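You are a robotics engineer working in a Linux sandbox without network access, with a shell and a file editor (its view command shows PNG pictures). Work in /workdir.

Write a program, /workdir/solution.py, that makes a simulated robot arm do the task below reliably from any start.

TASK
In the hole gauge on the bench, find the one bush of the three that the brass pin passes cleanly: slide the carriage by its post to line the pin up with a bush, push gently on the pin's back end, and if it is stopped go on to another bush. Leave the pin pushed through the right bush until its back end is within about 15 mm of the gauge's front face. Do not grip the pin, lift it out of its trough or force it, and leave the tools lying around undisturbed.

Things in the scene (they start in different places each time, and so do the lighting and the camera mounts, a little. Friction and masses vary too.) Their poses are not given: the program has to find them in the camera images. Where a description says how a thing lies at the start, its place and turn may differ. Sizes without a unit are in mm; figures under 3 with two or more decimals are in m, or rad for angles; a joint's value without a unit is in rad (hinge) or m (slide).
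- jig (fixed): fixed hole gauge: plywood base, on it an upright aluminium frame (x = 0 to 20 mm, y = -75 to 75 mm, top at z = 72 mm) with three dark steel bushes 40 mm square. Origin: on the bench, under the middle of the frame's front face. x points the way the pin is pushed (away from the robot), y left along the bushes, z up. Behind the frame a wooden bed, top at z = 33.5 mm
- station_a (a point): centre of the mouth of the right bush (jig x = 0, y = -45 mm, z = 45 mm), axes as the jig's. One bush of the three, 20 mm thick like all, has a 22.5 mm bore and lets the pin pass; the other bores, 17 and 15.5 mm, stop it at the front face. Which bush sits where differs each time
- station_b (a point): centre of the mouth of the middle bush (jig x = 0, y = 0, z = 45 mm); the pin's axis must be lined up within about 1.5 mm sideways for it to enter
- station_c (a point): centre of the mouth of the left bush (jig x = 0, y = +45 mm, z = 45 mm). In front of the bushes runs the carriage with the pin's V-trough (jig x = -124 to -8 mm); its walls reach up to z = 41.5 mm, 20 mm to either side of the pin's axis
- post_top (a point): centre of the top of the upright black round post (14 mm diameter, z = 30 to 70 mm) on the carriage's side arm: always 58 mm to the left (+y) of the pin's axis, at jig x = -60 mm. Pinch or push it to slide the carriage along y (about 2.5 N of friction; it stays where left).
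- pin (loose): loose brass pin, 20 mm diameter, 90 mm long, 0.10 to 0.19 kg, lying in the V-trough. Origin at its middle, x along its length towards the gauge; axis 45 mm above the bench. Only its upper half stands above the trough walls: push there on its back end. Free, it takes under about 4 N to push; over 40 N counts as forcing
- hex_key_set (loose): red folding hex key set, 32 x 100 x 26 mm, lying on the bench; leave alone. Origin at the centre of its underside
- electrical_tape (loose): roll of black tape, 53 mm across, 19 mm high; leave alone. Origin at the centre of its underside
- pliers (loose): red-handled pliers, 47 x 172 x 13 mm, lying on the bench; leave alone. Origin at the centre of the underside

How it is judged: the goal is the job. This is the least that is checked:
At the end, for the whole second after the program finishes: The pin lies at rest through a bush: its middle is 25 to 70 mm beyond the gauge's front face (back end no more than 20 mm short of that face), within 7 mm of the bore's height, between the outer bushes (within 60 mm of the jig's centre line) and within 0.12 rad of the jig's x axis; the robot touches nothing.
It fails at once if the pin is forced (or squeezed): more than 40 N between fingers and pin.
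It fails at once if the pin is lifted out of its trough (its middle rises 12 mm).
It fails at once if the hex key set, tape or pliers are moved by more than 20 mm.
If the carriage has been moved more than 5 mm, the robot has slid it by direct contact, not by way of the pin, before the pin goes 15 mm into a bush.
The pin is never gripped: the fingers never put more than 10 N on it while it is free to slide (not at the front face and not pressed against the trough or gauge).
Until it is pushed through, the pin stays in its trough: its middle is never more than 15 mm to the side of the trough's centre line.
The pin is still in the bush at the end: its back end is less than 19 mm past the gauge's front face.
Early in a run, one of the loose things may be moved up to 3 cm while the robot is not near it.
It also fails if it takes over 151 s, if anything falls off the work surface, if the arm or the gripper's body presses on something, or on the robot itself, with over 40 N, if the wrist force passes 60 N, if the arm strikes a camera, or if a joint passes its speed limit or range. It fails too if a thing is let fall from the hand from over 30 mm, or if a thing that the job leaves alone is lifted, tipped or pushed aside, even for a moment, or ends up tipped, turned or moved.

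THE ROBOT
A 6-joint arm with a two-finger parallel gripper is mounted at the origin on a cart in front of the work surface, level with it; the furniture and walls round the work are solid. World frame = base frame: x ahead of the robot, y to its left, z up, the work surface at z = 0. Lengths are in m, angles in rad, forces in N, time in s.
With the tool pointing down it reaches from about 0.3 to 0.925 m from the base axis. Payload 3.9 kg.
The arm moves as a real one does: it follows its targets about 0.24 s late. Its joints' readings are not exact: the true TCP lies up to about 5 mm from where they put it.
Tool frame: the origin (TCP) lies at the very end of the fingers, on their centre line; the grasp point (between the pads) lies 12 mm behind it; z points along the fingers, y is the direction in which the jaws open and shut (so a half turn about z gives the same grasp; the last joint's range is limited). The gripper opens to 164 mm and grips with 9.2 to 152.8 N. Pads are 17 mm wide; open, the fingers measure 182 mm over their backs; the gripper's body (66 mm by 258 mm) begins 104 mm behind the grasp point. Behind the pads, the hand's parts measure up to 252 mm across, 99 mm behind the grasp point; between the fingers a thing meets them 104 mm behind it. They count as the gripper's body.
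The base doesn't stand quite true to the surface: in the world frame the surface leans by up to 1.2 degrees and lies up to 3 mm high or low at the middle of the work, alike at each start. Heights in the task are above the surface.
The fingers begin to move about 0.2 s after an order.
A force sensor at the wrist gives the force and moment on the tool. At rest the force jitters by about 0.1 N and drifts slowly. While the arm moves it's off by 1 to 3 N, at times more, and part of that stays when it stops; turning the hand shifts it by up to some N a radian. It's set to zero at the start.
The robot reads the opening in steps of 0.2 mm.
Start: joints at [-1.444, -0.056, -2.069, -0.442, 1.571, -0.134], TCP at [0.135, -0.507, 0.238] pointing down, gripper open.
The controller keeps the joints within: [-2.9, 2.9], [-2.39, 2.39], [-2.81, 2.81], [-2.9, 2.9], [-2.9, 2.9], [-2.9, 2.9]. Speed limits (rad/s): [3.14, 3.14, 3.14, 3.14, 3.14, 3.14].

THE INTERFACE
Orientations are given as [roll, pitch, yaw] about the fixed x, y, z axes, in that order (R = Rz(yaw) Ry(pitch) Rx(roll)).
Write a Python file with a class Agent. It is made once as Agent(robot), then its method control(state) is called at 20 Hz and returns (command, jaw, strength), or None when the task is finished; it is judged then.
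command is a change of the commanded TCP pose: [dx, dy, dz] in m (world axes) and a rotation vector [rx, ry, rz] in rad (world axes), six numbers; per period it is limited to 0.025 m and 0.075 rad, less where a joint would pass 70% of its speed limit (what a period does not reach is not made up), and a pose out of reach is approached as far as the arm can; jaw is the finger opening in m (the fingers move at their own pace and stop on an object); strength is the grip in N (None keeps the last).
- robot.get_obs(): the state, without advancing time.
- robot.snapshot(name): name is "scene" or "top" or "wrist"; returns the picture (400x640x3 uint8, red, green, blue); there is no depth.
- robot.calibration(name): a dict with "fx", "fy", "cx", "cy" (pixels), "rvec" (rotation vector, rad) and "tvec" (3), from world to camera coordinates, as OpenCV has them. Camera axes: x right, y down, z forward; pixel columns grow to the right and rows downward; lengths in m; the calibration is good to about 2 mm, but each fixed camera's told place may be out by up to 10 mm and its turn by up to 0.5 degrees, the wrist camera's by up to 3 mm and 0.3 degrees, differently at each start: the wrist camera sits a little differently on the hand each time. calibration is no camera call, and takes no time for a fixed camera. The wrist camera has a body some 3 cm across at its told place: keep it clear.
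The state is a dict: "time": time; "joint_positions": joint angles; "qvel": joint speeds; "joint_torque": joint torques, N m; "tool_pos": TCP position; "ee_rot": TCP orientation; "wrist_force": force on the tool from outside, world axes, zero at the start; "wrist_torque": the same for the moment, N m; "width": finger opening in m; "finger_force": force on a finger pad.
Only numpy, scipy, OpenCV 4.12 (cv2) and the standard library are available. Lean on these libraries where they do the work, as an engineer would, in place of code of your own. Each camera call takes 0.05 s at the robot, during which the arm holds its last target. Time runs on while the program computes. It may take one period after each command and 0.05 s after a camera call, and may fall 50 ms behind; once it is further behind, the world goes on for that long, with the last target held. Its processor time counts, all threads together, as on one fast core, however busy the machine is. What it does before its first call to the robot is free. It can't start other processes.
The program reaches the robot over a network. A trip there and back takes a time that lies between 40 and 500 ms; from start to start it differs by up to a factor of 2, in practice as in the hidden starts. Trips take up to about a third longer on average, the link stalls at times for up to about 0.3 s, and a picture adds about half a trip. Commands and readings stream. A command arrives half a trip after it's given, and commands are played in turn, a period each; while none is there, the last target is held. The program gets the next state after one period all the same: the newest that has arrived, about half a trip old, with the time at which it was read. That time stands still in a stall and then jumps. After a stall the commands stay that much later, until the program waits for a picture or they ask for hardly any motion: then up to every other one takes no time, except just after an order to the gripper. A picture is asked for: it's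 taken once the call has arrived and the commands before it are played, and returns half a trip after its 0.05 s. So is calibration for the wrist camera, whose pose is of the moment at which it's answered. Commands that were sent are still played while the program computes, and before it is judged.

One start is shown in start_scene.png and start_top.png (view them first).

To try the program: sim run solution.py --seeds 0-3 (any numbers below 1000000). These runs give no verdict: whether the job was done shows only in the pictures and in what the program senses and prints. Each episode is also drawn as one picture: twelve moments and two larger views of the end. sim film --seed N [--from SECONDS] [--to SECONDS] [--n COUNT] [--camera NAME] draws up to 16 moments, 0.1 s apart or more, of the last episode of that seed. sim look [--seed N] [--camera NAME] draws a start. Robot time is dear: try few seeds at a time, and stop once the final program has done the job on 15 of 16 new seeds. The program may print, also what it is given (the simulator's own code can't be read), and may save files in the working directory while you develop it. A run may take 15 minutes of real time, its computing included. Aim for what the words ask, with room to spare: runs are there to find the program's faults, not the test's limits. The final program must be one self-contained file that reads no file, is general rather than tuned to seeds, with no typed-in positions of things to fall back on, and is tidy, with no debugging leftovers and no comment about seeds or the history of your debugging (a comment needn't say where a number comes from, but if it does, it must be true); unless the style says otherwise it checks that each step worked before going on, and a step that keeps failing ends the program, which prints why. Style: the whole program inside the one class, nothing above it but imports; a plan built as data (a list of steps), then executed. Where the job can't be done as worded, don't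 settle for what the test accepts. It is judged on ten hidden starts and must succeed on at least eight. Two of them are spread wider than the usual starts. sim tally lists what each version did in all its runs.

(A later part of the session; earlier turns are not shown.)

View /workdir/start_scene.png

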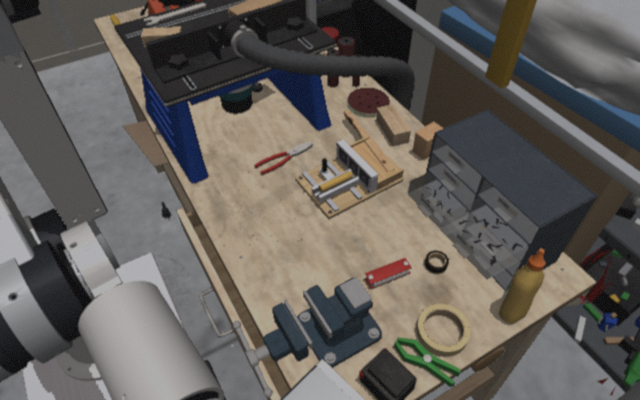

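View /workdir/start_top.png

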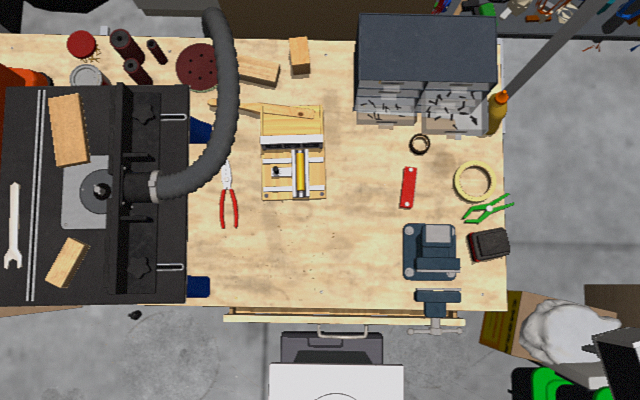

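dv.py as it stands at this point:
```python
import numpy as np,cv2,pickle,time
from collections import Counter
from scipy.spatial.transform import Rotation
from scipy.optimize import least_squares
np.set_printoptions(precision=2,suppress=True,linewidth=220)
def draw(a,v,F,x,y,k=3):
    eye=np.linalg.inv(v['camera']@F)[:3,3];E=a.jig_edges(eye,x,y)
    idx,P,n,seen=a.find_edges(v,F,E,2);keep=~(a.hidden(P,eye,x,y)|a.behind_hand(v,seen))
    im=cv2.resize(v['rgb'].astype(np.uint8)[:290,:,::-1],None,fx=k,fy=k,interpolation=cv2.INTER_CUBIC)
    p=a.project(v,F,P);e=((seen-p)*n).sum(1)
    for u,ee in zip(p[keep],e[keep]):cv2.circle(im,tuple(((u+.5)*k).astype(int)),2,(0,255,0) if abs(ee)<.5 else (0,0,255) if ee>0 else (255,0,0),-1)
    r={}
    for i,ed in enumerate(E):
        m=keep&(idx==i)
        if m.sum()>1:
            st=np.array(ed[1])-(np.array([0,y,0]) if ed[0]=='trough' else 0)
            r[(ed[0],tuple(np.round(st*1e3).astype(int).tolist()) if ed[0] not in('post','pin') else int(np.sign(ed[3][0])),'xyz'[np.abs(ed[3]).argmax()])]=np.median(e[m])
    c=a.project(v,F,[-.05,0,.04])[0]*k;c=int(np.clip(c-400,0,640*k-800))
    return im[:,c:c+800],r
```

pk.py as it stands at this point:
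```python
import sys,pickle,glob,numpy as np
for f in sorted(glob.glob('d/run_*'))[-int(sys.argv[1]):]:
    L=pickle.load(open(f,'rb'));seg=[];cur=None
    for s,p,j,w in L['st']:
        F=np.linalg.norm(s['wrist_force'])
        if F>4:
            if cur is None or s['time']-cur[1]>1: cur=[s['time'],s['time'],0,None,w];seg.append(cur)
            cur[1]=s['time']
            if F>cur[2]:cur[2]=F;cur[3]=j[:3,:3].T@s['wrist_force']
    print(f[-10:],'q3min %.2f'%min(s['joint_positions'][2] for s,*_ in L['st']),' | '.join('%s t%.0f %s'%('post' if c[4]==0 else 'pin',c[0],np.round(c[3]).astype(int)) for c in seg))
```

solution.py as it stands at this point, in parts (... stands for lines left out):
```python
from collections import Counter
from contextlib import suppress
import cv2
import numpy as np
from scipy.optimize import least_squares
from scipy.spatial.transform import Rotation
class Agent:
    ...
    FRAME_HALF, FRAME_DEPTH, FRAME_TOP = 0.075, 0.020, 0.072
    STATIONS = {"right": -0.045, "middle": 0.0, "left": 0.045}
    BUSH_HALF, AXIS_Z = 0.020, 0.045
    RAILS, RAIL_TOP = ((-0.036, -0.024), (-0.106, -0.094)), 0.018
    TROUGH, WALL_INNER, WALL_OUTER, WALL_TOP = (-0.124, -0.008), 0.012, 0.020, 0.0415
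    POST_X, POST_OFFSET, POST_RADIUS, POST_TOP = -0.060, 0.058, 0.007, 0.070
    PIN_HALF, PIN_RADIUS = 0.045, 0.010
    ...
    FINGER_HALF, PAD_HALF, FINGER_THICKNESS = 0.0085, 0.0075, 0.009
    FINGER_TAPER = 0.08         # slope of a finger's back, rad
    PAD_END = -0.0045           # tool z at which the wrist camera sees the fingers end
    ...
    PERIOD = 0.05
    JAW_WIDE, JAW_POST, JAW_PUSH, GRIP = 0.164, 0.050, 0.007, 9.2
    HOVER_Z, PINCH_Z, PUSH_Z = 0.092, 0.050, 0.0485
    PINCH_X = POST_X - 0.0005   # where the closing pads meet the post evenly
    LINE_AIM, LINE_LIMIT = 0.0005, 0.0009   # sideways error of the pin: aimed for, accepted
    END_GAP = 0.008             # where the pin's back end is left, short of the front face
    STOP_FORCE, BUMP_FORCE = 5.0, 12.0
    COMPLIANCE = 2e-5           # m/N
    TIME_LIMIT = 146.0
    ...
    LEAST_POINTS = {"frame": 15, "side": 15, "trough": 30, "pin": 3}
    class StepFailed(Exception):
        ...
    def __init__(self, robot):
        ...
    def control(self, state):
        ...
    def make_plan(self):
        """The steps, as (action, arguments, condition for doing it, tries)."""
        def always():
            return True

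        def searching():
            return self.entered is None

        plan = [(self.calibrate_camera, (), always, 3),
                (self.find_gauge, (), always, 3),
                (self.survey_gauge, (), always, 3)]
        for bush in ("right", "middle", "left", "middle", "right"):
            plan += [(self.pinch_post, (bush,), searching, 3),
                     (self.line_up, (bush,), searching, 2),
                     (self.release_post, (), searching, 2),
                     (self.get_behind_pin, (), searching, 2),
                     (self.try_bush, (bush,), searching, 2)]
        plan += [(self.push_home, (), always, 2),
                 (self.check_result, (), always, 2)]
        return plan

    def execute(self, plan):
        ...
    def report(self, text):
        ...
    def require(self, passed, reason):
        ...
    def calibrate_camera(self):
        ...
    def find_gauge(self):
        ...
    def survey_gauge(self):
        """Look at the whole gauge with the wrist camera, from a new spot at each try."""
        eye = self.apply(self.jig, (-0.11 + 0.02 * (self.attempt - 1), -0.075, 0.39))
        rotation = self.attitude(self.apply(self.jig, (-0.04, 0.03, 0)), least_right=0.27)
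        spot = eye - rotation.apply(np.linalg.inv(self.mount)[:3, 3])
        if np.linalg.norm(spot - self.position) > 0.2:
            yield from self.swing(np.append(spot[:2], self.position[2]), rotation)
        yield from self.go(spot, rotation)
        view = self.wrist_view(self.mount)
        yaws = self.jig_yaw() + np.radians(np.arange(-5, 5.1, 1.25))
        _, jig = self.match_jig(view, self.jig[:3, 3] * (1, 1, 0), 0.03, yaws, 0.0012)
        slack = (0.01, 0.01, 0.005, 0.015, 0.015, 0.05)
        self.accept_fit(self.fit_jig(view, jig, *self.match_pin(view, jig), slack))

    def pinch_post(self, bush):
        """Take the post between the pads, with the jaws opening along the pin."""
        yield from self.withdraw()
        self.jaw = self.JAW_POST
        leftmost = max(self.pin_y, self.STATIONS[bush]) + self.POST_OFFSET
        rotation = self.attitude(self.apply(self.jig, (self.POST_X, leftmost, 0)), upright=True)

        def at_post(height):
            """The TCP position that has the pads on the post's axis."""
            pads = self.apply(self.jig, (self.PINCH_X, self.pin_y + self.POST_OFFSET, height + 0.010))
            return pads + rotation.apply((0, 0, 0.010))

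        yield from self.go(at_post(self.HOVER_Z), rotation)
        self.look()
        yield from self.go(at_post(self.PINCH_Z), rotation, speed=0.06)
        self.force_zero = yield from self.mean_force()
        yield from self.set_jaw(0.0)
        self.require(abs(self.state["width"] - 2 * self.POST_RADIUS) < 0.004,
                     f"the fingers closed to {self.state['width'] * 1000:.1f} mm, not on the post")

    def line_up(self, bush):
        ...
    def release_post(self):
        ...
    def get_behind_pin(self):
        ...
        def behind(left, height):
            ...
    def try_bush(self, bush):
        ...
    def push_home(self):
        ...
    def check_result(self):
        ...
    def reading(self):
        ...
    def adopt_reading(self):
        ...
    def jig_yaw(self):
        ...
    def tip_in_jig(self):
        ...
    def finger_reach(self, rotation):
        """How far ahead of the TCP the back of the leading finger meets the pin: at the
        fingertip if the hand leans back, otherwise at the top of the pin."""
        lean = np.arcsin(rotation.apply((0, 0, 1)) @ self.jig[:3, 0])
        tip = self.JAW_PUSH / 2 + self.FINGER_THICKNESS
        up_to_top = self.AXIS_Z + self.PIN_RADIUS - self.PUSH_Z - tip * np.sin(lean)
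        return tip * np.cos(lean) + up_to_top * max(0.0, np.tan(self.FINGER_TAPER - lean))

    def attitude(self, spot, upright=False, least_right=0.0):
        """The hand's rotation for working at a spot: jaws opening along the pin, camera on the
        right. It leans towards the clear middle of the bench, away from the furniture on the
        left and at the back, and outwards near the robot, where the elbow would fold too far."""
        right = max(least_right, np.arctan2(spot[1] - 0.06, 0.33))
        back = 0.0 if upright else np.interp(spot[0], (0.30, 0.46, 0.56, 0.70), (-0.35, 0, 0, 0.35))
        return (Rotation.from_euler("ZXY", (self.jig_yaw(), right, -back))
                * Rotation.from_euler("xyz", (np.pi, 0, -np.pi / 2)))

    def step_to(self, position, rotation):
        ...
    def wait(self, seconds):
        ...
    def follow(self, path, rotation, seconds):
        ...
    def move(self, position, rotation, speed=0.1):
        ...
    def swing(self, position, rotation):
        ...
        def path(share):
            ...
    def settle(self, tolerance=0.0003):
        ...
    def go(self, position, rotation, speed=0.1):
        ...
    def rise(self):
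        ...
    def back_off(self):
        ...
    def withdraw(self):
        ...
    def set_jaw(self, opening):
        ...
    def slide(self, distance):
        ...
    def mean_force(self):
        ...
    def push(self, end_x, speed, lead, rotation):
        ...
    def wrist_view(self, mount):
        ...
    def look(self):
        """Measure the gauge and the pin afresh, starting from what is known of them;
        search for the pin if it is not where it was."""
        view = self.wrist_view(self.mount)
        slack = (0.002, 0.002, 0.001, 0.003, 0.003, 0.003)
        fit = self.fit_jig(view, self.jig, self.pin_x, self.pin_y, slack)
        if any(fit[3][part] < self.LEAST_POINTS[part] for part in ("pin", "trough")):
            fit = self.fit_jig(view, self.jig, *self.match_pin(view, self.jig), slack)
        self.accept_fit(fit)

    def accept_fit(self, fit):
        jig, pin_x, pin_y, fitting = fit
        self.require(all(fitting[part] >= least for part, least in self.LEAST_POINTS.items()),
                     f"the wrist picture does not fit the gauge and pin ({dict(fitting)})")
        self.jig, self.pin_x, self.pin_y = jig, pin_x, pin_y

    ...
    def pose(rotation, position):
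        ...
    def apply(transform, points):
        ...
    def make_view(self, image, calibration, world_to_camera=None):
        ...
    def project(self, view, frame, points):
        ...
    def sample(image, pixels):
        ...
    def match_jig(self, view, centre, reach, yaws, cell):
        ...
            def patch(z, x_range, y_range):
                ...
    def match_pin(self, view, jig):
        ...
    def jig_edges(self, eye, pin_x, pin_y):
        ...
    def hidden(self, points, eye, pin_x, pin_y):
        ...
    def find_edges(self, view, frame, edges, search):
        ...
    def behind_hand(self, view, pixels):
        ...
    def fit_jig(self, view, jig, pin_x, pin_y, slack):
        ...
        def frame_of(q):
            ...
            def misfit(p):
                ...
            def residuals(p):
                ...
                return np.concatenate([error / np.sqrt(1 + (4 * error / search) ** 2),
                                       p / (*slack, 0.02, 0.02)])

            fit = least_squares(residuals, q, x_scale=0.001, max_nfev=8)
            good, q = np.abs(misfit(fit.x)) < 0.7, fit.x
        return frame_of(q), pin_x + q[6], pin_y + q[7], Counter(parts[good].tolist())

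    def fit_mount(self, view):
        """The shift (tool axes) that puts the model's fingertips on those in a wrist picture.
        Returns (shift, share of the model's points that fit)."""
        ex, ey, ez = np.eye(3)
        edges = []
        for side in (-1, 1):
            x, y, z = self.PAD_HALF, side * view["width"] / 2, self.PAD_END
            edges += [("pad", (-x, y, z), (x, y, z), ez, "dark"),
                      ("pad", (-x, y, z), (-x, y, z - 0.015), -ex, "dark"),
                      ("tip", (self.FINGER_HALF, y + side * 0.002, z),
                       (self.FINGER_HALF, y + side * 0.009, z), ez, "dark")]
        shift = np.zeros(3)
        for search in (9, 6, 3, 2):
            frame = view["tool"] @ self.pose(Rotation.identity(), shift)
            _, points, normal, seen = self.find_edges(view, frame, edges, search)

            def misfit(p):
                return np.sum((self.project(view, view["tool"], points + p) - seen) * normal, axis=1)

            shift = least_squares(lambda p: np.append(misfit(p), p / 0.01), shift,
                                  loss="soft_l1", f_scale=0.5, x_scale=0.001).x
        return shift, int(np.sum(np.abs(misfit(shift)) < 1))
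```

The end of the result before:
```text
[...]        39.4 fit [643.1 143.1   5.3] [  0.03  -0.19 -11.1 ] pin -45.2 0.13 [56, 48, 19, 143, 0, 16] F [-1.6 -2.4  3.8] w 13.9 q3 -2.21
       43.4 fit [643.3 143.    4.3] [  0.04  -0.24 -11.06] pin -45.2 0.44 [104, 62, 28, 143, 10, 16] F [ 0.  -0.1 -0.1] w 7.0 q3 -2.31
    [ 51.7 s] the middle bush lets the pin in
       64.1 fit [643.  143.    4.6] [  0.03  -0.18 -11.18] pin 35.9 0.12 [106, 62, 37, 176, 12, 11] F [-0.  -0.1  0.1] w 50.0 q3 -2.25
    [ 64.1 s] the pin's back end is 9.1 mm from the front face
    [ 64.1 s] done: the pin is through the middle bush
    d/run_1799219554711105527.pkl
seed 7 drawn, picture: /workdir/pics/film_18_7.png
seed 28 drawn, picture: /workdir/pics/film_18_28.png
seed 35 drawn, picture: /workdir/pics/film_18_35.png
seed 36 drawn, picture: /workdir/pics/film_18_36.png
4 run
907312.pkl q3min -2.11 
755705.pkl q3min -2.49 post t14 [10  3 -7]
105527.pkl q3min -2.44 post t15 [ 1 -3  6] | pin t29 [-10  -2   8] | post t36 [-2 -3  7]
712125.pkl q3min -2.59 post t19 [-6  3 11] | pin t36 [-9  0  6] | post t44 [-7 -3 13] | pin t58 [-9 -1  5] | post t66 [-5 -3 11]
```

```bash
cd /workdir; cat > t7.py <<'E'
from dv import *
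import sys,glob,solution
a=solution.Agent(None);out=[]
for f in sorted(glob.glob('d/run_*'))[-4:]:
    L=pickle.load(open(f,'rb'))
    v,arg,r=L['views'][0];v={**a.make_view(v['rgb'],dict(fx=1,fy=1,cx=0,cy=0),v['camera']),'K':v['K'],'tool':v['tool'],'width':v['width']}
    print([j for s,p,j,w in L['st'] if j is not None][0][:3,3]*1e3,arg[0][:3,3]*1e3,arg[1:3]);out.append(np.hstack([draw(a,v,*r[:3],k=2)[0],cv2.cvtColor(cv2.resize((v['warmth'][:290,100:500]*700).clip(0,255).astype(np.uint8),None,fx=2,fy=2),cv2.COLOR_GRAY2BGR)]))
cv2.imwrite('m.png',np.vstack(out))
E
python3 t7.py
```

View /workdir/m.png

```text
[682.27  93.92   0.  ] [680.34  97.79   0.  ] (np.float64(-0.06499999999999992), np.float64(0.020000000000000087))
[517.24 129.63   0.  ] [517.83 133.37   0.  ] (np.float64(-0.07199999999999993), np.float64(-0.003999999999999934))
[633.59 116.18   0.  ] [644.06 145.52   0.  ] (np.float64(-0.07999999999999993), np.float64(-0.06799999999999999))
[486.33 -48.12   0.  ] [493.67 -17.84   0.  ] (np.float64(-0.06699999999999992), np.float64(-0.03599999999999996))
```

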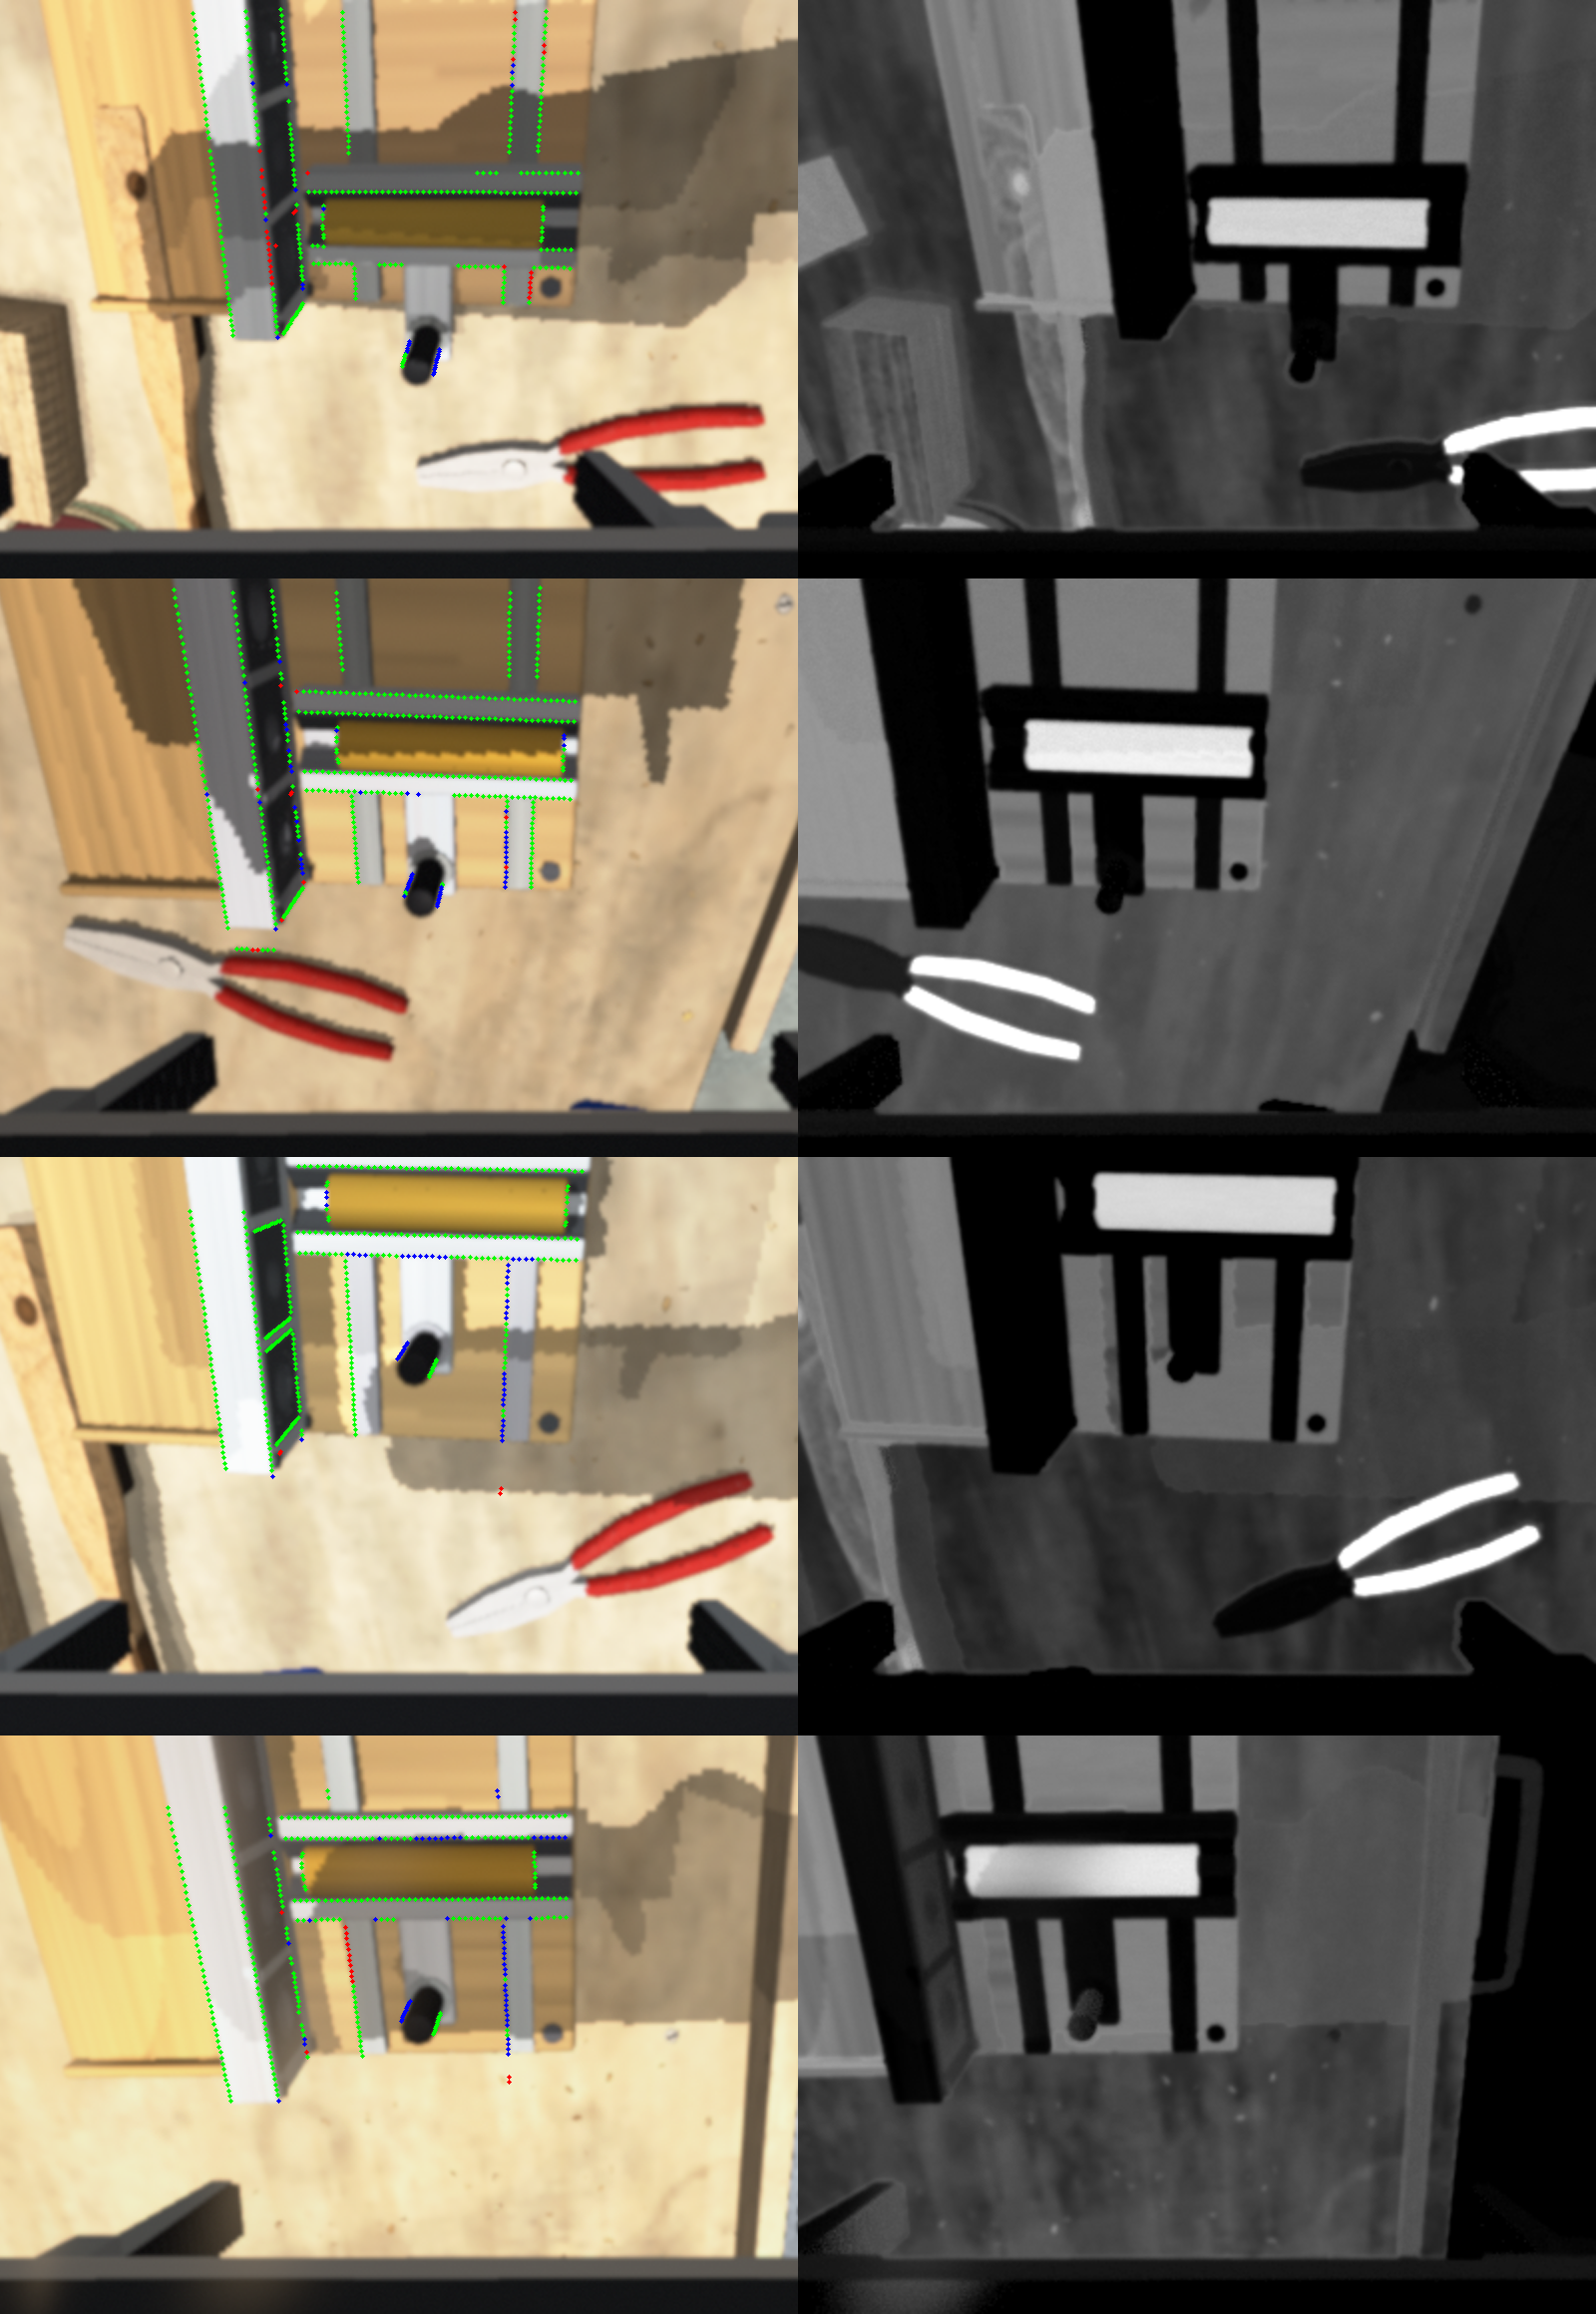

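```bash
cd /workdir; python3 - <<'E'
s=open('solution.py').read()
def rep(a,b):
    global s
    assert s.count(a)==1,a
    s=s.replace(a,b)
def between(a,b,new):
    global s
    i=s.index(a);j=s.index(b,i);s=s[:i]+new+s[j:]
between('        eye = self.apply(self.jig, (-0.11','        if np.linalg.norm(spot - self.position) > 0.2','''        rotation = self.attitude(self.apply(self.jig, (-0.04, 0.03, 0)))
        camera = np.linalg.inv(self.mount)
        # The line of sight through the middle of the rows that the hand leaves free.
        sight = self.jig[:3, :3].T @ rotation.apply(camera[:3, :3] @ (0, -0.2, 1))
        eye = self.apply(self.jig, (-0.12 + 0.02 * (self.attempt - 1), -0.39 * sight[1],
                                    self.AXIS_Z - 0.39 * sight[2]))
        spot = eye - rotation.apply(camera[:3, 3])
''')
between('        view = self.wrist_view(self.mount)\n        yaws','    def pinch_post','''        self.accept_fit(self.search_jig(self.wrist_view(self.mount)), least_sides=60)

''')
rep('spot, upright=False, least_right=0.0):','spot, upright=False):')
rep('right = max(least_right, np','right = max(0.0, np')
between('    def accept_fit','        self.jig, self.pin_x, self.pin_y = jig','''    def accept_fit(self, fit, least_sides=0):
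        jig, pin_x, pin_y, fitting = fit
        self.require(all(fitting[part] >= least for part, least in self.LEAST_POINTS.items())
                     and fitting["side"] >= least_sides and abs(pin_y) < 0.06,
                     f"the wrist picture does not fit the gauge and pin ({dict(fitting)})")
''')
rep('''    def fit_mount(''','''    def search_jig(self, view):
        """fit_jig for a gauge known only to a few centimetres. The colour match is blunt
        sideways, so the fit is repeated at the sideways shift that finds most side edges."""
        yaws = self.jig_yaw() + np.radians(np.arange(-5, 5.1, 1.25))
        _, jig = self.match_jig(view, self.jig[:3, 3] * (1, 1, 0), 0.03, yaws, 0.0012)
        slack = (0.01, 0.01, 0.005, 0.015, 0.015, 0.05)
        jig, pin_x, pin_y, _ = self.fit_jig(view, jig, *self.match_pin(view, jig), slack)
        eye = np.linalg.inv(view["camera"] @ jig)[:3, 3]
        sides = [edge for edge in self.jig_edges(eye, pin_x, pin_y) if edge[0] == "side"]
        shifts = np.arange(-0.055, 0.055, 0.001)
        frames = [jig @ self.pose(Rotation.identity(), (0, shift, 0)) for shift in shifts]
        best = np.argmax([len(self.find_edges(view, frame, sides, 1)[0]) for frame in frames])
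        return self.fit_jig(view, frames[best], pin_x, pin_y - shifts[best], slack)

    def fit_mount(''')
open('solution.py','w').write(s)
E
cat > t8.py <<'E'
from dv import *
import sys,glob,solution
a=solution.Agent(None);rng=np.random.default_rng(0)
for f in sorted(glob.glob('d/run_*'))[3:]:
    L=pickle.load(open(f,'rb'));o=[]
    v,arg,r=L['views'][0];v={**a.make_view(v['rgb'],dict(fx=1,fy=1,cx=0,cy=0),v['camera']),'K':v['K'],'tool':v['tool'],'width':v['width']}
    top=[j for s,p,j,w in L['st'] if j is not None][0]
    for k in range(5):
        a.jig=top@a.pose(Rotation.from_euler('z',rng.uniform(-.03,.03)),np.r_[rng.uniform(-.015,.015,2),0]);t=time.process_time()
        try:r=a.search_jig(v);o.append('%.1f,%.1f p%.1f s%d|'%(*r[0][:2,3]*1e3,r[2]*1e3,r[3]['side']))
        except a.StepFailed as e:o.append('FAIL|')
    print(f[-10:],top[:2,3]*1e3,*o,'%.2fs'%(time.process_time()-t))
E
python3 t8.py
```

```text
064002.pkl [471.74 119.41] 469.3,123.0 p-9.4 s105| 469.3,123.0 p-9.4 s105| 469.3,123.0 p-9.4 s105| 469.3,123.0 p-9.4 s105| 469.3,123.0 p-9.4 s105| 0.38s
533471.pkl [660.68 126.  ] 661.4,125.3 p20.9 s112| 661.4,125.3 p20.9 s112| 661.4,125.3 p20.9 s112| 661.4,125.3 p20.9 s112| 661.4,125.3 p20.9 s112| 0.40s
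581217.pkl [658.74 127.76] 665.7,113.7 p-14.4 s112| 665.7,113.7 p-14.4 s112| 665.7,113.7 p-14.4 s112| 665.7,113.7 p-14.4 s112| 665.7,113.7 p-14.4 s112| 0.44s
878206.pkl [605.51 111.51] 594.9,105.0 p-6.5 s106| 594.9,105.0 p-6.5 s106| 594.9,105.0 p-6.5 s106| 594.9,105.0 p-6.5 s106| 594.9,105.0 p-6.5 s106| 0.39s
077149.pkl [501. 111.] 502.6,117.9 p-10.3 s106| 502.6,117.9 p-10.3 s106| 502.6,117.9 p-10.3 s106| 502.6,117.9 p-10.3 s106| 502.6,117.9 p-10.3 s106| 0.38s
012651.pkl [486.33 -48.12] 491.1,-44.6 p-13.7 s96| 491.1,-44.6 p-13.7 s95| 491.1,-44.6 p-13.7 s95| 491.1,-44.6 p-13.7 s95| 491.1,-44.6 p-13.7 s95| 0.38s
684037.pkl [557.3  -27.73] 569.0,-30.4 p-19.3 s104| 569.0,-30.4 p-19.3 s104| 569.0,-30.4 p-19.3 s104| 569.0,-30.4 p-19.3 s104| 569.0,-30.4 p-19.3 s104| 0.40s
836737.pkl [660.68 126.  ] 661.4,125.3 p20.9 s112| 661.4,125.3 p20.9 s112| 661.4,125.3 p20.9 s112| 661.4,125.3 p20.9 s112| 661.4,125.3 p20.9 s112| 0.40s
954618.pkl [626.05 133.55] 627.3,132.7 p24.8 s109| 627.3,132.7 p24.8 s109| 627.3,132.7 p24.8 s109| 627.3,132.7 p24.8 s109| 627.3,132.7 p24.8 s109| 0.39s
907312.pkl [682.27  93.92] 677.7,88.1 p29.3 s80| 677.8,88.1 p29.3 s80| 677.8,88.1 p29.3 s80| 677.8,88.1 p29.3 s80| 677.7,88.1 p29.3 s80| 0.39s
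755705.pkl [517.24 129.63] 519.5,125.2 p4.5 s84| 519.5,125.2 p4.5 s84| 519.5,125.2 p4.5 s84| 519.5,125.2 p4.5 s84| 519.5,125.2 p4.5 s83| 0.40s
105527.pkl [633.59 116.18] 633.8,98.1 p-29.0 s88| 633.8,98.1 p-29.0 s88| 633.8,98.1 p-29.0 s88| 633.8,98.1 p-29.0 s88| 633.8,98.2 p-29.0 s88| 0.38s
712125.pkl [486.33 -48.12] 491.4,-44.6 p-14.0 s88| 491.4,-44.6 p-14.0 s88| 491.4,-44.6 p-14.0 s88| 491.4,-44.6 p-14.0 s88| 491.4,-44.6 p-14.0 s88| 0.41s
```

```bash
cd /workdir; sed -n 1,400p solution.py; cat solution.py wrap.txt | sed 's/("right", "middle", "left", "middle", "right")/("left", "middle")/' > dev.py; sim run dev.py --seeds 22; python3 pk.py 1; sim film --seed 22 --from 8 --to 34 --n 8 --camera top
```

```text
from collections import Counter
from contextlib import suppress

import cv2
import numpy as np
from scipy.optimize import least_squares
from scipy.spatial.transform import Rotation


class Agent:
    """Finds, by feel, the bush of a hole gauge that passes the pin, and pushes the pin through."""

    # The gauge, in the jig's frame (m).
    FRAME_HALF, FRAME_DEPTH, FRAME_TOP = 0.075, 0.020, 0.072
    STATIONS = {"right": -0.045, "middle": 0.0, "left": 0.045}
    BUSH_HALF, AXIS_Z = 0.020, 0.045
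    RAILS, RAIL_TOP = ((-0.036, -0.024), (-0.106, -0.094)), 0.018
    TROUGH, WALL_INNER, WALL_OUTER, WALL_TOP = (-0.124, -0.008), 0.012, 0.020, 0.0415
    POST_X, POST_OFFSET, POST_RADIUS, POST_TOP = -0.060, 0.058, 0.007, 0.070
    PIN_HALF, PIN_RADIUS = 0.045, 0.010

    # The fingers (m).
    FINGER_HALF, PAD_HALF, FINGER_THICKNESS = 0.0085, 0.0075, 0.009
    FINGER_TAPER = 0.08         # slope of a finger's back, rad
    PAD_END = -0.0045           # tool z at which the wrist camera sees the fingers end

    # The hand and how it works (m, N, s).
    PERIOD = 0.05
    JAW_WIDE, JAW_POST, JAW_PUSH, GRIP = 0.164, 0.050, 0.007, 9.2
    HOVER_Z, PINCH_Z, PUSH_Z = 0.092, 0.050, 0.0485
    PINCH_X = POST_X - 0.0005   # where the closing pads meet the post evenly
    LINE_AIM, LINE_LIMIT = 0.0005, 0.0009   # sideways error of the pin: aimed for, accepted
    END_GAP = 0.008             # where the pin's back end is left, short of the front face
    STOP_FORCE, BUMP_FORCE = 5.0, 12.0
    COMPLIANCE = 2e-5           # m/N
    TIME_LIMIT = 146.0

    # Edge points of each part that must fit for a wrist picture to be believed.
    LEAST_POINTS = {"frame": 15, "side": 15, "trough": 30, "pin": 3}

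    class StepFailed(Exception):
        """A step's check did not pass."""

    def __init__(self, robot):
        self.robot = robot
        self.state = self.position = self.rotation = None   # newest state; commanded TCP pose
        self.jaw, self.strength = self.JAW_WIDE, self.GRIP
        self.lens = self.mount = None       # wrist camera: calibration; tool-to-camera transform
        self.jig = None                     # jig-to-world transform
        self.pin_x = self.pin_y = None      # the pin's middle in the jig's frame
        self.entered = None                 # the bush that has let the pin in
        self.force_zero = None              # wrist force just before touching
        self.attempt = 0                    # which try of the present step this is
        self.commands = self.execute(self.make_plan())

    def control(self, state):
        self.state = state
        command = next(self.commands, None)
        return None if command is None else (command, self.jaw, self.strength)

    # ------------------------------------------------------------------ plan

    def make_plan(self):
        """The steps, as (action, arguments, condition for doing it, tries)."""
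        def always():
            return True

        def searching():
            return self.entered is None

        plan = [(self.calibrate_camera, (), always, 3),
                (self.find_gauge, (), always, 3),
                (self.survey_gauge, (), always, 3)]
        for bush in ("right", "middle", "left", "middle", "right"):
            plan += [(self.pinch_post, (bush,), searching, 3),
                     (self.line_up, (bush,), searching, 2),
                     (self.release_post, (), searching, 2),
                     (self.get_behind_pin, (), searching, 2),
                     (self.try_bush, (bush,), searching, 2)]
        plan += [(self.push_home, (), always, 2),
                 (self.check_result, (), always, 2)]
        return plan

    def execute(self, plan):
        """Do the steps in turn; one that fails all its tries ends the program."""
        self.adopt_reading()
        for action, arguments, condition, tries in plan:
            if not condition():
                continue
            name = " ".join((action.__name__, *arguments))
            for self.attempt in range(1, tries + 1):
                try:
                    self.require(self.state["time"] < self.TIME_LIMIT, "out of time")
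                    yield from action(*arguments)
                    break
                except self.StepFailed as reason:
                    self.report(f"{name}, try {self.attempt} of {tries}: {reason}")
            else:
                self.report(f"giving up: {name} keeps failing")
                yield from self.withdraw()
                return
        self.report(f"done: the pin is through the {self.entered} bush")

    def report(self, text):
        print(f"[{self.state['time']:5.1f} s] {text}")

    def require(self, passed, reason):
        if not passed:
            raise self.StepFailed(reason)

    # ------------------------------------------------------------------ steps

    def calibrate_camera(self):
        """Correct the wrist camera's told place so that it sees the fingertips where they are."""
        yield from self.wait(0.1)
        self.lens = self.robot.calibration("wrist")
        view = self.wrist_view(None)
        shift, fitting = self.fit_mount(view)
        self.require(fitting >= 20 and np.linalg.norm(shift) < 0.008,
                     "the fingertips are not where the wrist camera should see them")
        self.mount = view["camera"] @ view["tool"] @ self.pose(Rotation.identity(), shift)

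    def find_gauge(self):
        """Find the gauge roughly, anywhere within reach in front of the robot."""
        yield from self.wait(0.1)
        view = self.make_view(self.robot.snapshot("top"), self.robot.calibration("top"))
        contrast, self.jig = self.match_jig(view, (0.6, 0, 0), 0.3,
                                            np.radians(np.arange(-36, 37, 3)), 0.003)
        self.require(contrast > 0.05, "no gauge in the top picture")

    def survey_gauge(self):
        """Look at the whole gauge with the wrist camera, from a new spot at each try."""
        rotation = self.attitude(self.apply(self.jig, (-0.04, 0.03, 0)))
        camera = np.linalg.inv(self.mount)
        # The line of sight through the middle of the rows that the hand leaves free.
        sight = self.jig[:3, :3].T @ rotation.apply(camera[:3, :3] @ (0, -0.2, 1))
        eye = self.apply(self.jig, (-0.12 + 0.02 * (self.attempt - 1), -0.39 * sight[1],
                                    self.AXIS_Z - 0.39 * sight[2]))
        spot = eye - rotation.apply(camera[:3, 3])
        if np.linalg.norm(spot - self.position) > 0.2:
            yield from self.swing(np.append(spot[:2], self.position[2]), rotation)
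        yield from self.go(spot, rotation)
        self.accept_fit(self.search_jig(self.wrist_view(self.mount)), least_sides=60)

    def pinch_post(self, bush):
        """Take the post between the pads, with the jaws opening along the pin."""
        yield from self.withdraw()
        self.jaw = self.JAW_POST
        leftmost = max(self.pin_y, self.STATIONS[bush]) + self.POST_OFFSET
        rotation = self.attitude(self.apply(self.jig, (self.POST_X, leftmost, 0)), upright=True)

        def at_post(height):
            """The TCP position that has the pads on the post's axis."""
            pads = self.apply(self.jig, (self.PINCH_X, self.pin_y + self.POST_OFFSET, height + 0.010))
            return pads + rotation.apply((0, 0, 0.010))

        yield from self.go(at_post(self.HOVER_Z), rotation)
        self.look()
        yield from self.go(at_post(self.PINCH_Z), rotation, speed=0.06)
        self.force_zero = yield from self.mean_force()
        yield from self.set_jaw(0.0)
        self.require(abs(self.state["width"] - 2 * self.POST_RADIUS) < 0.004,
                     f"the fingers closed to {self.state['width'] * 1000:.1f} mm, not on the post")

    def line_up(self, bush):
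        """Slide the carriage until the camera shows the pin in line with the bush."""
        for _ in range(3):
            self.pin_y += yield from self.slide(self.STATIONS[bush] - self.pin_y)
            self.look()
            error = self.pin_y - self.STATIONS[bush]
            if abs(error) < self.LINE_AIM:
                break
        self.require(abs(error) < self.LINE_LIMIT, f"the pin is {error * 1000:+.1f} mm out of line")

    def release_post(self):
        yield from self.withdraw()
        self.require(self.state["width"] > self.JAW_POST - 0.005, "the fingers did not open")

    def get_behind_pin(self):
        """Lower the fingertips into the trough, a little behind the pin. They stay slightly
        apart, so that the weak grip gives way before the pin can be forced."""
        yield from self.rise()
        self.jaw = self.JAW_PUSH
        rotation = self.attitude(self.apply(self.jig, (-0.12, self.pin_y, 0)))

        def behind(left, height):
            x = self.pin_x - self.PIN_HALF - self.finger_reach(rotation) - 0.007
            return self.apply(self.jig, (x, self.pin_y + left, height))

        yield from self.go(behind(0.03, self.HOVER_Z), rotation)
        self.require(abs(self.state["width"] - self.JAW_PUSH) < 0.002, "the fingers did not close")
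        self.look()
        yield from self.go(behind(0, self.PUSH_Z), rotation, speed=0.05)

    def try_bush(self, bush):
        """Bring the pin up to the bush, then feel slowly whether it goes in."""
        at_face = -2 * self.PIN_HALF - self.finger_reach(self.rotation)
        self.force_zero = yield from self.mean_force()
        stopped = yield from self.push(at_face - 0.003, 0.012, 0.006, self.rotation)
        if not stopped:
            stopped = yield from self.push(at_face + 0.005, 0.004, 0.001, self.rotation)
        travel = self.tip_in_jig()[0] - at_face
        self.pin_x = max(self.pin_x, travel - self.PIN_HALF)
        if not stopped:
            self.entered = bush
            self.report(f"the {bush} bush lets the pin in")
            return
        yield from self.back_off()
        self.require(travel > -0.005, f"the pin stuck {-travel * 1000:.0f} mm short of the gauge")
        self.pin_x = -self.PIN_HALF
        self.report(f"the {bush} bush stops the pin")

    def push_home(self):
        """Push the pin on through the bush."""
        self.require(self.entered is not None, "every bush stopped the pin")
        rotation = self.attitude(self.apply(self.jig, (-0.02, self.pin_y, 0)))
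        reach = self.finger_reach(rotation)
        stopped = yield from self.push(-self.END_GAP - reach, 0.012, 0.006, rotation)
        self.pin_x = self.tip_in_jig()[0] + reach + self.PIN_HALF
        yield from self.back_off()
        self.require(not stopped, "the pin jammed in the bush")

    def check_result(self):
        """Lift the hand clear and see where the pin's back end is."""
        yield from self.rise()
        self.jaw = self.JAW_POST
        spot = self.apply(self.jig, (-0.07, self.pin_y + 0.025, 0.11))
        yield from self.go(spot, self.attitude(spot))
        self.look()
        gap = self.PIN_HALF - self.pin_x
        self.require(abs(gap) < 0.015, f"the pin's back end is {gap * 1000:.0f} mm from the face")
        self.report(f"the pin's back end is {gap * 1000:.1f} mm from the front face")

    # ------------------------------------------------------------------ motion

    def reading(self):
        return self.state["tool_pos"].copy(), Rotation.from_euler("xyz", self.state["ee_rot"])

    def adopt_reading(self):
        self.position, self.rotation = self.reading()

    def jig_yaw(self):
        return np.arctan2(self.jig[1, 0], self.jig[0, 0])

    def tip_in_jig(self):
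        return self.apply(np.linalg.inv(self.jig), self.state["tool_pos"])

    def finger_reach(self, rotation):
        """How far ahead of the TCP the back of the leading finger meets the pin: at the
        fingertip if the hand leans back, otherwise at the top of the pin."""
        lean = np.arcsin(rotation.apply((0, 0, 1)) @ self.jig[:3, 0])
        tip = self.JAW_PUSH / 2 + self.FINGER_THICKNESS
        up_to_top = self.AXIS_Z + self.PIN_RADIUS - self.PUSH_Z - tip * np.sin(lean)
        return tip * np.cos(lean) + up_to_top * max(0.0, np.tan(self.FINGER_TAPER - lean))

    def attitude(self, spot, upright=False):
        """The hand's rotation for working at a spot: jaws opening along the pin, camera on the
        right. It leans towards the clear middle of the bench, away from the furniture on the
        left and at the back, and outwards near the robot, where the elbow would fold too far."""
        right = max(0.0, np.arctan2(spot[1] - 0.06, 0.33))
        back = 0.0 if upright else np.interp(spot[0], (0.30, 0.46, 0.56, 0.70), (-0.35, 0, 0, 0.35))
        return (Rotation.from_euler("ZXY", (self.jig_yaw(), right, -back))
                * Rotation.from_euler("xyz", (np.pi, 0, -np.pi / 2)))

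    def step_to(self, position, rotation):
        """The command that takes the commanded pose to this one."""
        command = np.append(position - self.position, (rotation * self.rotation.inv()).as_rotvec())
        self.position, self.rotation = position, rotation
        return command

    def wait(self, seconds):
        for _ in range(round(seconds / self.PERIOD)):
            yield np.zeros(6)

    def follow(self, path, rotation, seconds):
        """Run smoothly along path(0..1) while turning to a rotation; stop at a bump."""
        start, turn = self.rotation, (rotation * self.rotation.inv()).as_rotvec()
        seconds = max(seconds, np.linalg.norm(turn) / 0.5, 0.25)
        limit = np.linalg.norm(self.state["wrist_force"]) + self.BUMP_FORCE
        for t in np.linspace(0, 1, int(seconds / self.PERIOD) + 2)[1:]:
            share = t * t * (3 - 2 * t)
            yield self.step_to(path(share), Rotation.from_rotvec(share * turn) * start)
            if np.linalg.norm(self.state["wrist_force"]) > limit:
                yield self.step_to(*self.reading())
                raise self.StepFailed("the hand bumped into something")

    def move(self, position, rotation, speed=0.1):
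        start = self.position
        yield from self.follow(lambda share: start + share * (position - start), rotation,
                               np.linalg.norm(position - start) / speed)

    def swing(self, position, rotation):
        """Travel in an arc round the robot's base."""
        start, end = (np.array([np.hypot(*p[:2]), np.arctan2(p[1], p[0]), p[2]])
                      for p in (self.position, position))

        def path(share):
            radius, angle, height = start + share * (end - start)
            return np.array([radius * np.cos(angle), radius * np.sin(angle), height])

        yield from self.follow(path, rotation, np.linalg.norm(position - self.position) / 0.22)

    def settle(self, tolerance=0.0003):
        """Wait until the arm reports the commanded pose or has come to rest elsewhere.
        Returns whether it is at the commanded pose."""
        start = resting_since = self.state["time"]
        while True:
            position, rotation = self.reading()
            now, speed = self.state["time"], np.abs(self.state["qvel"]).max()
            turn = (rotation * self.rotation.inv()).magnitude()
            if max(np.linalg.norm(position - self.position), 0.15 * turn, 0.015 * speed) < tolerance:
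                return True
            if speed > 0.02:
                resting_since = now
            if (now - start > 1.5 and now - resting_since > 0.6) or now - start > 4:
                return False
            yield np.zeros(6)

    def go(self, position, rotation, speed=0.1):
        """Move, and make sure of having arrived."""
        force = self.state["wrist_force"].copy()
        for _ in range(2):
            yield from self.move(position, rotation, speed)
            arrived = yield from self.settle()
            self.require(np.linalg.norm(self.state["wrist_force"] - force) < 8,
                         "the hand is pressing on something")
            if arrived:
                return
            self.adopt_reading()
        self.require(np.linalg.norm(self.position - position) < 0.002, "the arm cannot reach the pose")

    def rise(self):
        """Lift the fingertips above the gauge."""
        height = self.apply(np.linalg.inv(self.jig), self.position)[2]
        if height < self.HOVER_Z - 0.005:
            yield from self.move(self.position + (0, 0, self.HOVER_Z - height), self.rotation)
            yield from self.settle(0.010)

    def back_off(self):
        """Take the load off the pin at once."""
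        yield self.step_to(self.state["tool_pos"] - 0.005 * self.jig[:3, 0], self.rotation)
        yield from self.settle(0.002)

    def withdraw(self):
        """Let go of whatever is held and lift the hand clear."""
        if self.jig is None:
            return
        if self.jaw == 0:
            yield from self.set_jaw(self.JAW_POST)
        with suppress(self.StepFailed):
            yield from self.rise()

    def set_jaw(self, opening):
        """Order a finger opening and wait until the fingers are there or have stopped."""
        self.jaw = opening
        start = moved = self.state["time"]
        width = first_width = self.state["width"]
        while abs(self.state["width"] - opening) > 0.002:
            now = self.state["time"]
            if abs(self.state["width"] - width) > 0.0005:
                width, moved = self.state["width"], now
            if now - moved > 0.3 and (abs(width - first_width) > 0.003 or now - start > 2):
                return
            yield np.zeros(6)

    def slide(self, distance):
        """Carry the pinched post along the rails; returns how far it went. Across the rails
        the commanded pose yields, or the servos would wind up force against the post.
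        Where friction keeps the arm short of its target for long, the target is moved on."""
        axis = self.jig[:3, 1]
        start = self.state["tool_pos"] @ axis
        periods = int(max(abs(distance) / 0.035, 0.2) / self.PERIOD)
        extra = 0.0
        for period in range(1, periods + 160):
            t, now = min(period / periods, 1), self.state["time"]
            short = start + distance - self.state["tool_pos"] @ axis
            if period <= periods:
                last_order = now
            elif short * np.sign(distance) < 0.00015:
                break
            elif now - last_order > 2.0:
                extra, last_order = extra + short, now
            force = self.state["wrist_force"] - self.force_zero
            self.require(abs(force @ axis) < self.BUMP_FORCE, "the carriage is stuck")
            give = self.state["tool_pos"] + self.COMPLIANCE * force
            along = start + distance * t * t * (3 - 2 * t) + extra
            yield self.step_to(give + (along - give @ axis) * axis, self.rotation)
        return distance - short

    def mean_force(self):
        forces = []
        for _ in range(4):
            yield np.zeros(6)
            forces.append(self.state["wrist_force"])
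        return np.mean(forces, axis=0)

    def push(self, end_x, speed, lead, rotation):
        """Advance the fingertips along the pin's axis to jig x = end_x. The commanded pose is
        never more than `lead` ahead of the newest reading, which bounds the force however
        late the readings come. Returns whether the pin was stopped."""
seed 22: ran (68.58 s, 0.68 s of it while the program computed)
  peaks (forces smoothed over 0.04 s; joint_speed as a share of its limit): {'wrist_N': 14.77, 'joint_speed': 0.21}
  printed:
       mount [-1.8  0.5  2.8] 30 [ 0.0745  0.0159 -0.2332]
       8.5 fit [627.4 133.2   3.7] [-0.13 -0.62  3.14] pin -74.2 24.78 [155, 109, 61, 140, 12, 16] F [-0.3  0.2 -0. ] w 164.0 q3 -2.15
       8.5 fit [627.4 133.1   4. ] [-0.19 -0.71  3.12] pin -74.1 24.77 [155, 109, 61, 140, 12, 16] F [-0.3  0.2 -0. ] w 164.0 q3 -2.15
       11.7 fit [627.8 133.4   4.5] [-0.17 -0.62  3.19] pin -74.2 24.59 [112, 84, 17, 130, 12, 14] F [-0.1 -0.   0.1] w 50.0 q3 -2.19
       17.4 fit [627.9 133.6   5. ] [-0.1  -0.49  3.18] pin -74.1 44.90 [89, 64, 15, 118, 0, 13] F [ 0.4 -2.6  3.3] w 13.9 q3 -2.21
       21.7 fit [627.9 133.5   4.8] [-0.15 -0.59  3.21] pin -73.9 45.16 [98, 85, 54, 139, 12, 11] F [-0.   0.1  0.3] w 7.0 q3 -2.39
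    [ 31.3 s] the left bush stops the pin
       34.6 fit [627.9 133.5   4.5] [-0.16 -0.53  3.24] pin -45.2 45.09 [85, 53, 10, 142, 12, 15] F [-0.2  0.1  0.4] w 50.0 q3 -2.19
       40.6 fit [627.7 133.6   4.7] [-0.13 -0.47  3.24] pin -45.2 -0.13 [102, 82, 30, 121, 0, 16] F [ 0.1  2.8 -2.2] w 13.9 q3 -2.22
       44.6 fit [627.7 133.7   4.6] [-0.05 -0.58  3.26] pin -45.1 0.12 [105, 100, 61, 135, 7, 14] F [0.1 0.1 0.1] w 7.0 q3 -2.30
    [ 53.5 s] the middle bush lets the pin in
       66.4 fit [627.5 133.6   4.4] [-0.04 -0.53  3.25] pin 36.1 0.12 [149, 97, 49, 170, 13, 11] F [ 0.3  0.2 -0. ] w 50.0 q3 -2.18
    [ 66.4 s] the pin's back end is 8.9 mm from the front face
    [ 66.4 s] done: the pin is through the middle bush
    d/run_1799219794612192349.pkl
seed 22 drawn, picture: /workdir/pics/film_19_22.png
1 run
192349.pkl q3min -2.43 post t14 [-15   0   6] | pin t30 [-12  -3   9] | post t37 [-7 -3  8]
picture: /workdir/pics/part_0_22.png
```

View /workdir/pics/part_0_22.png

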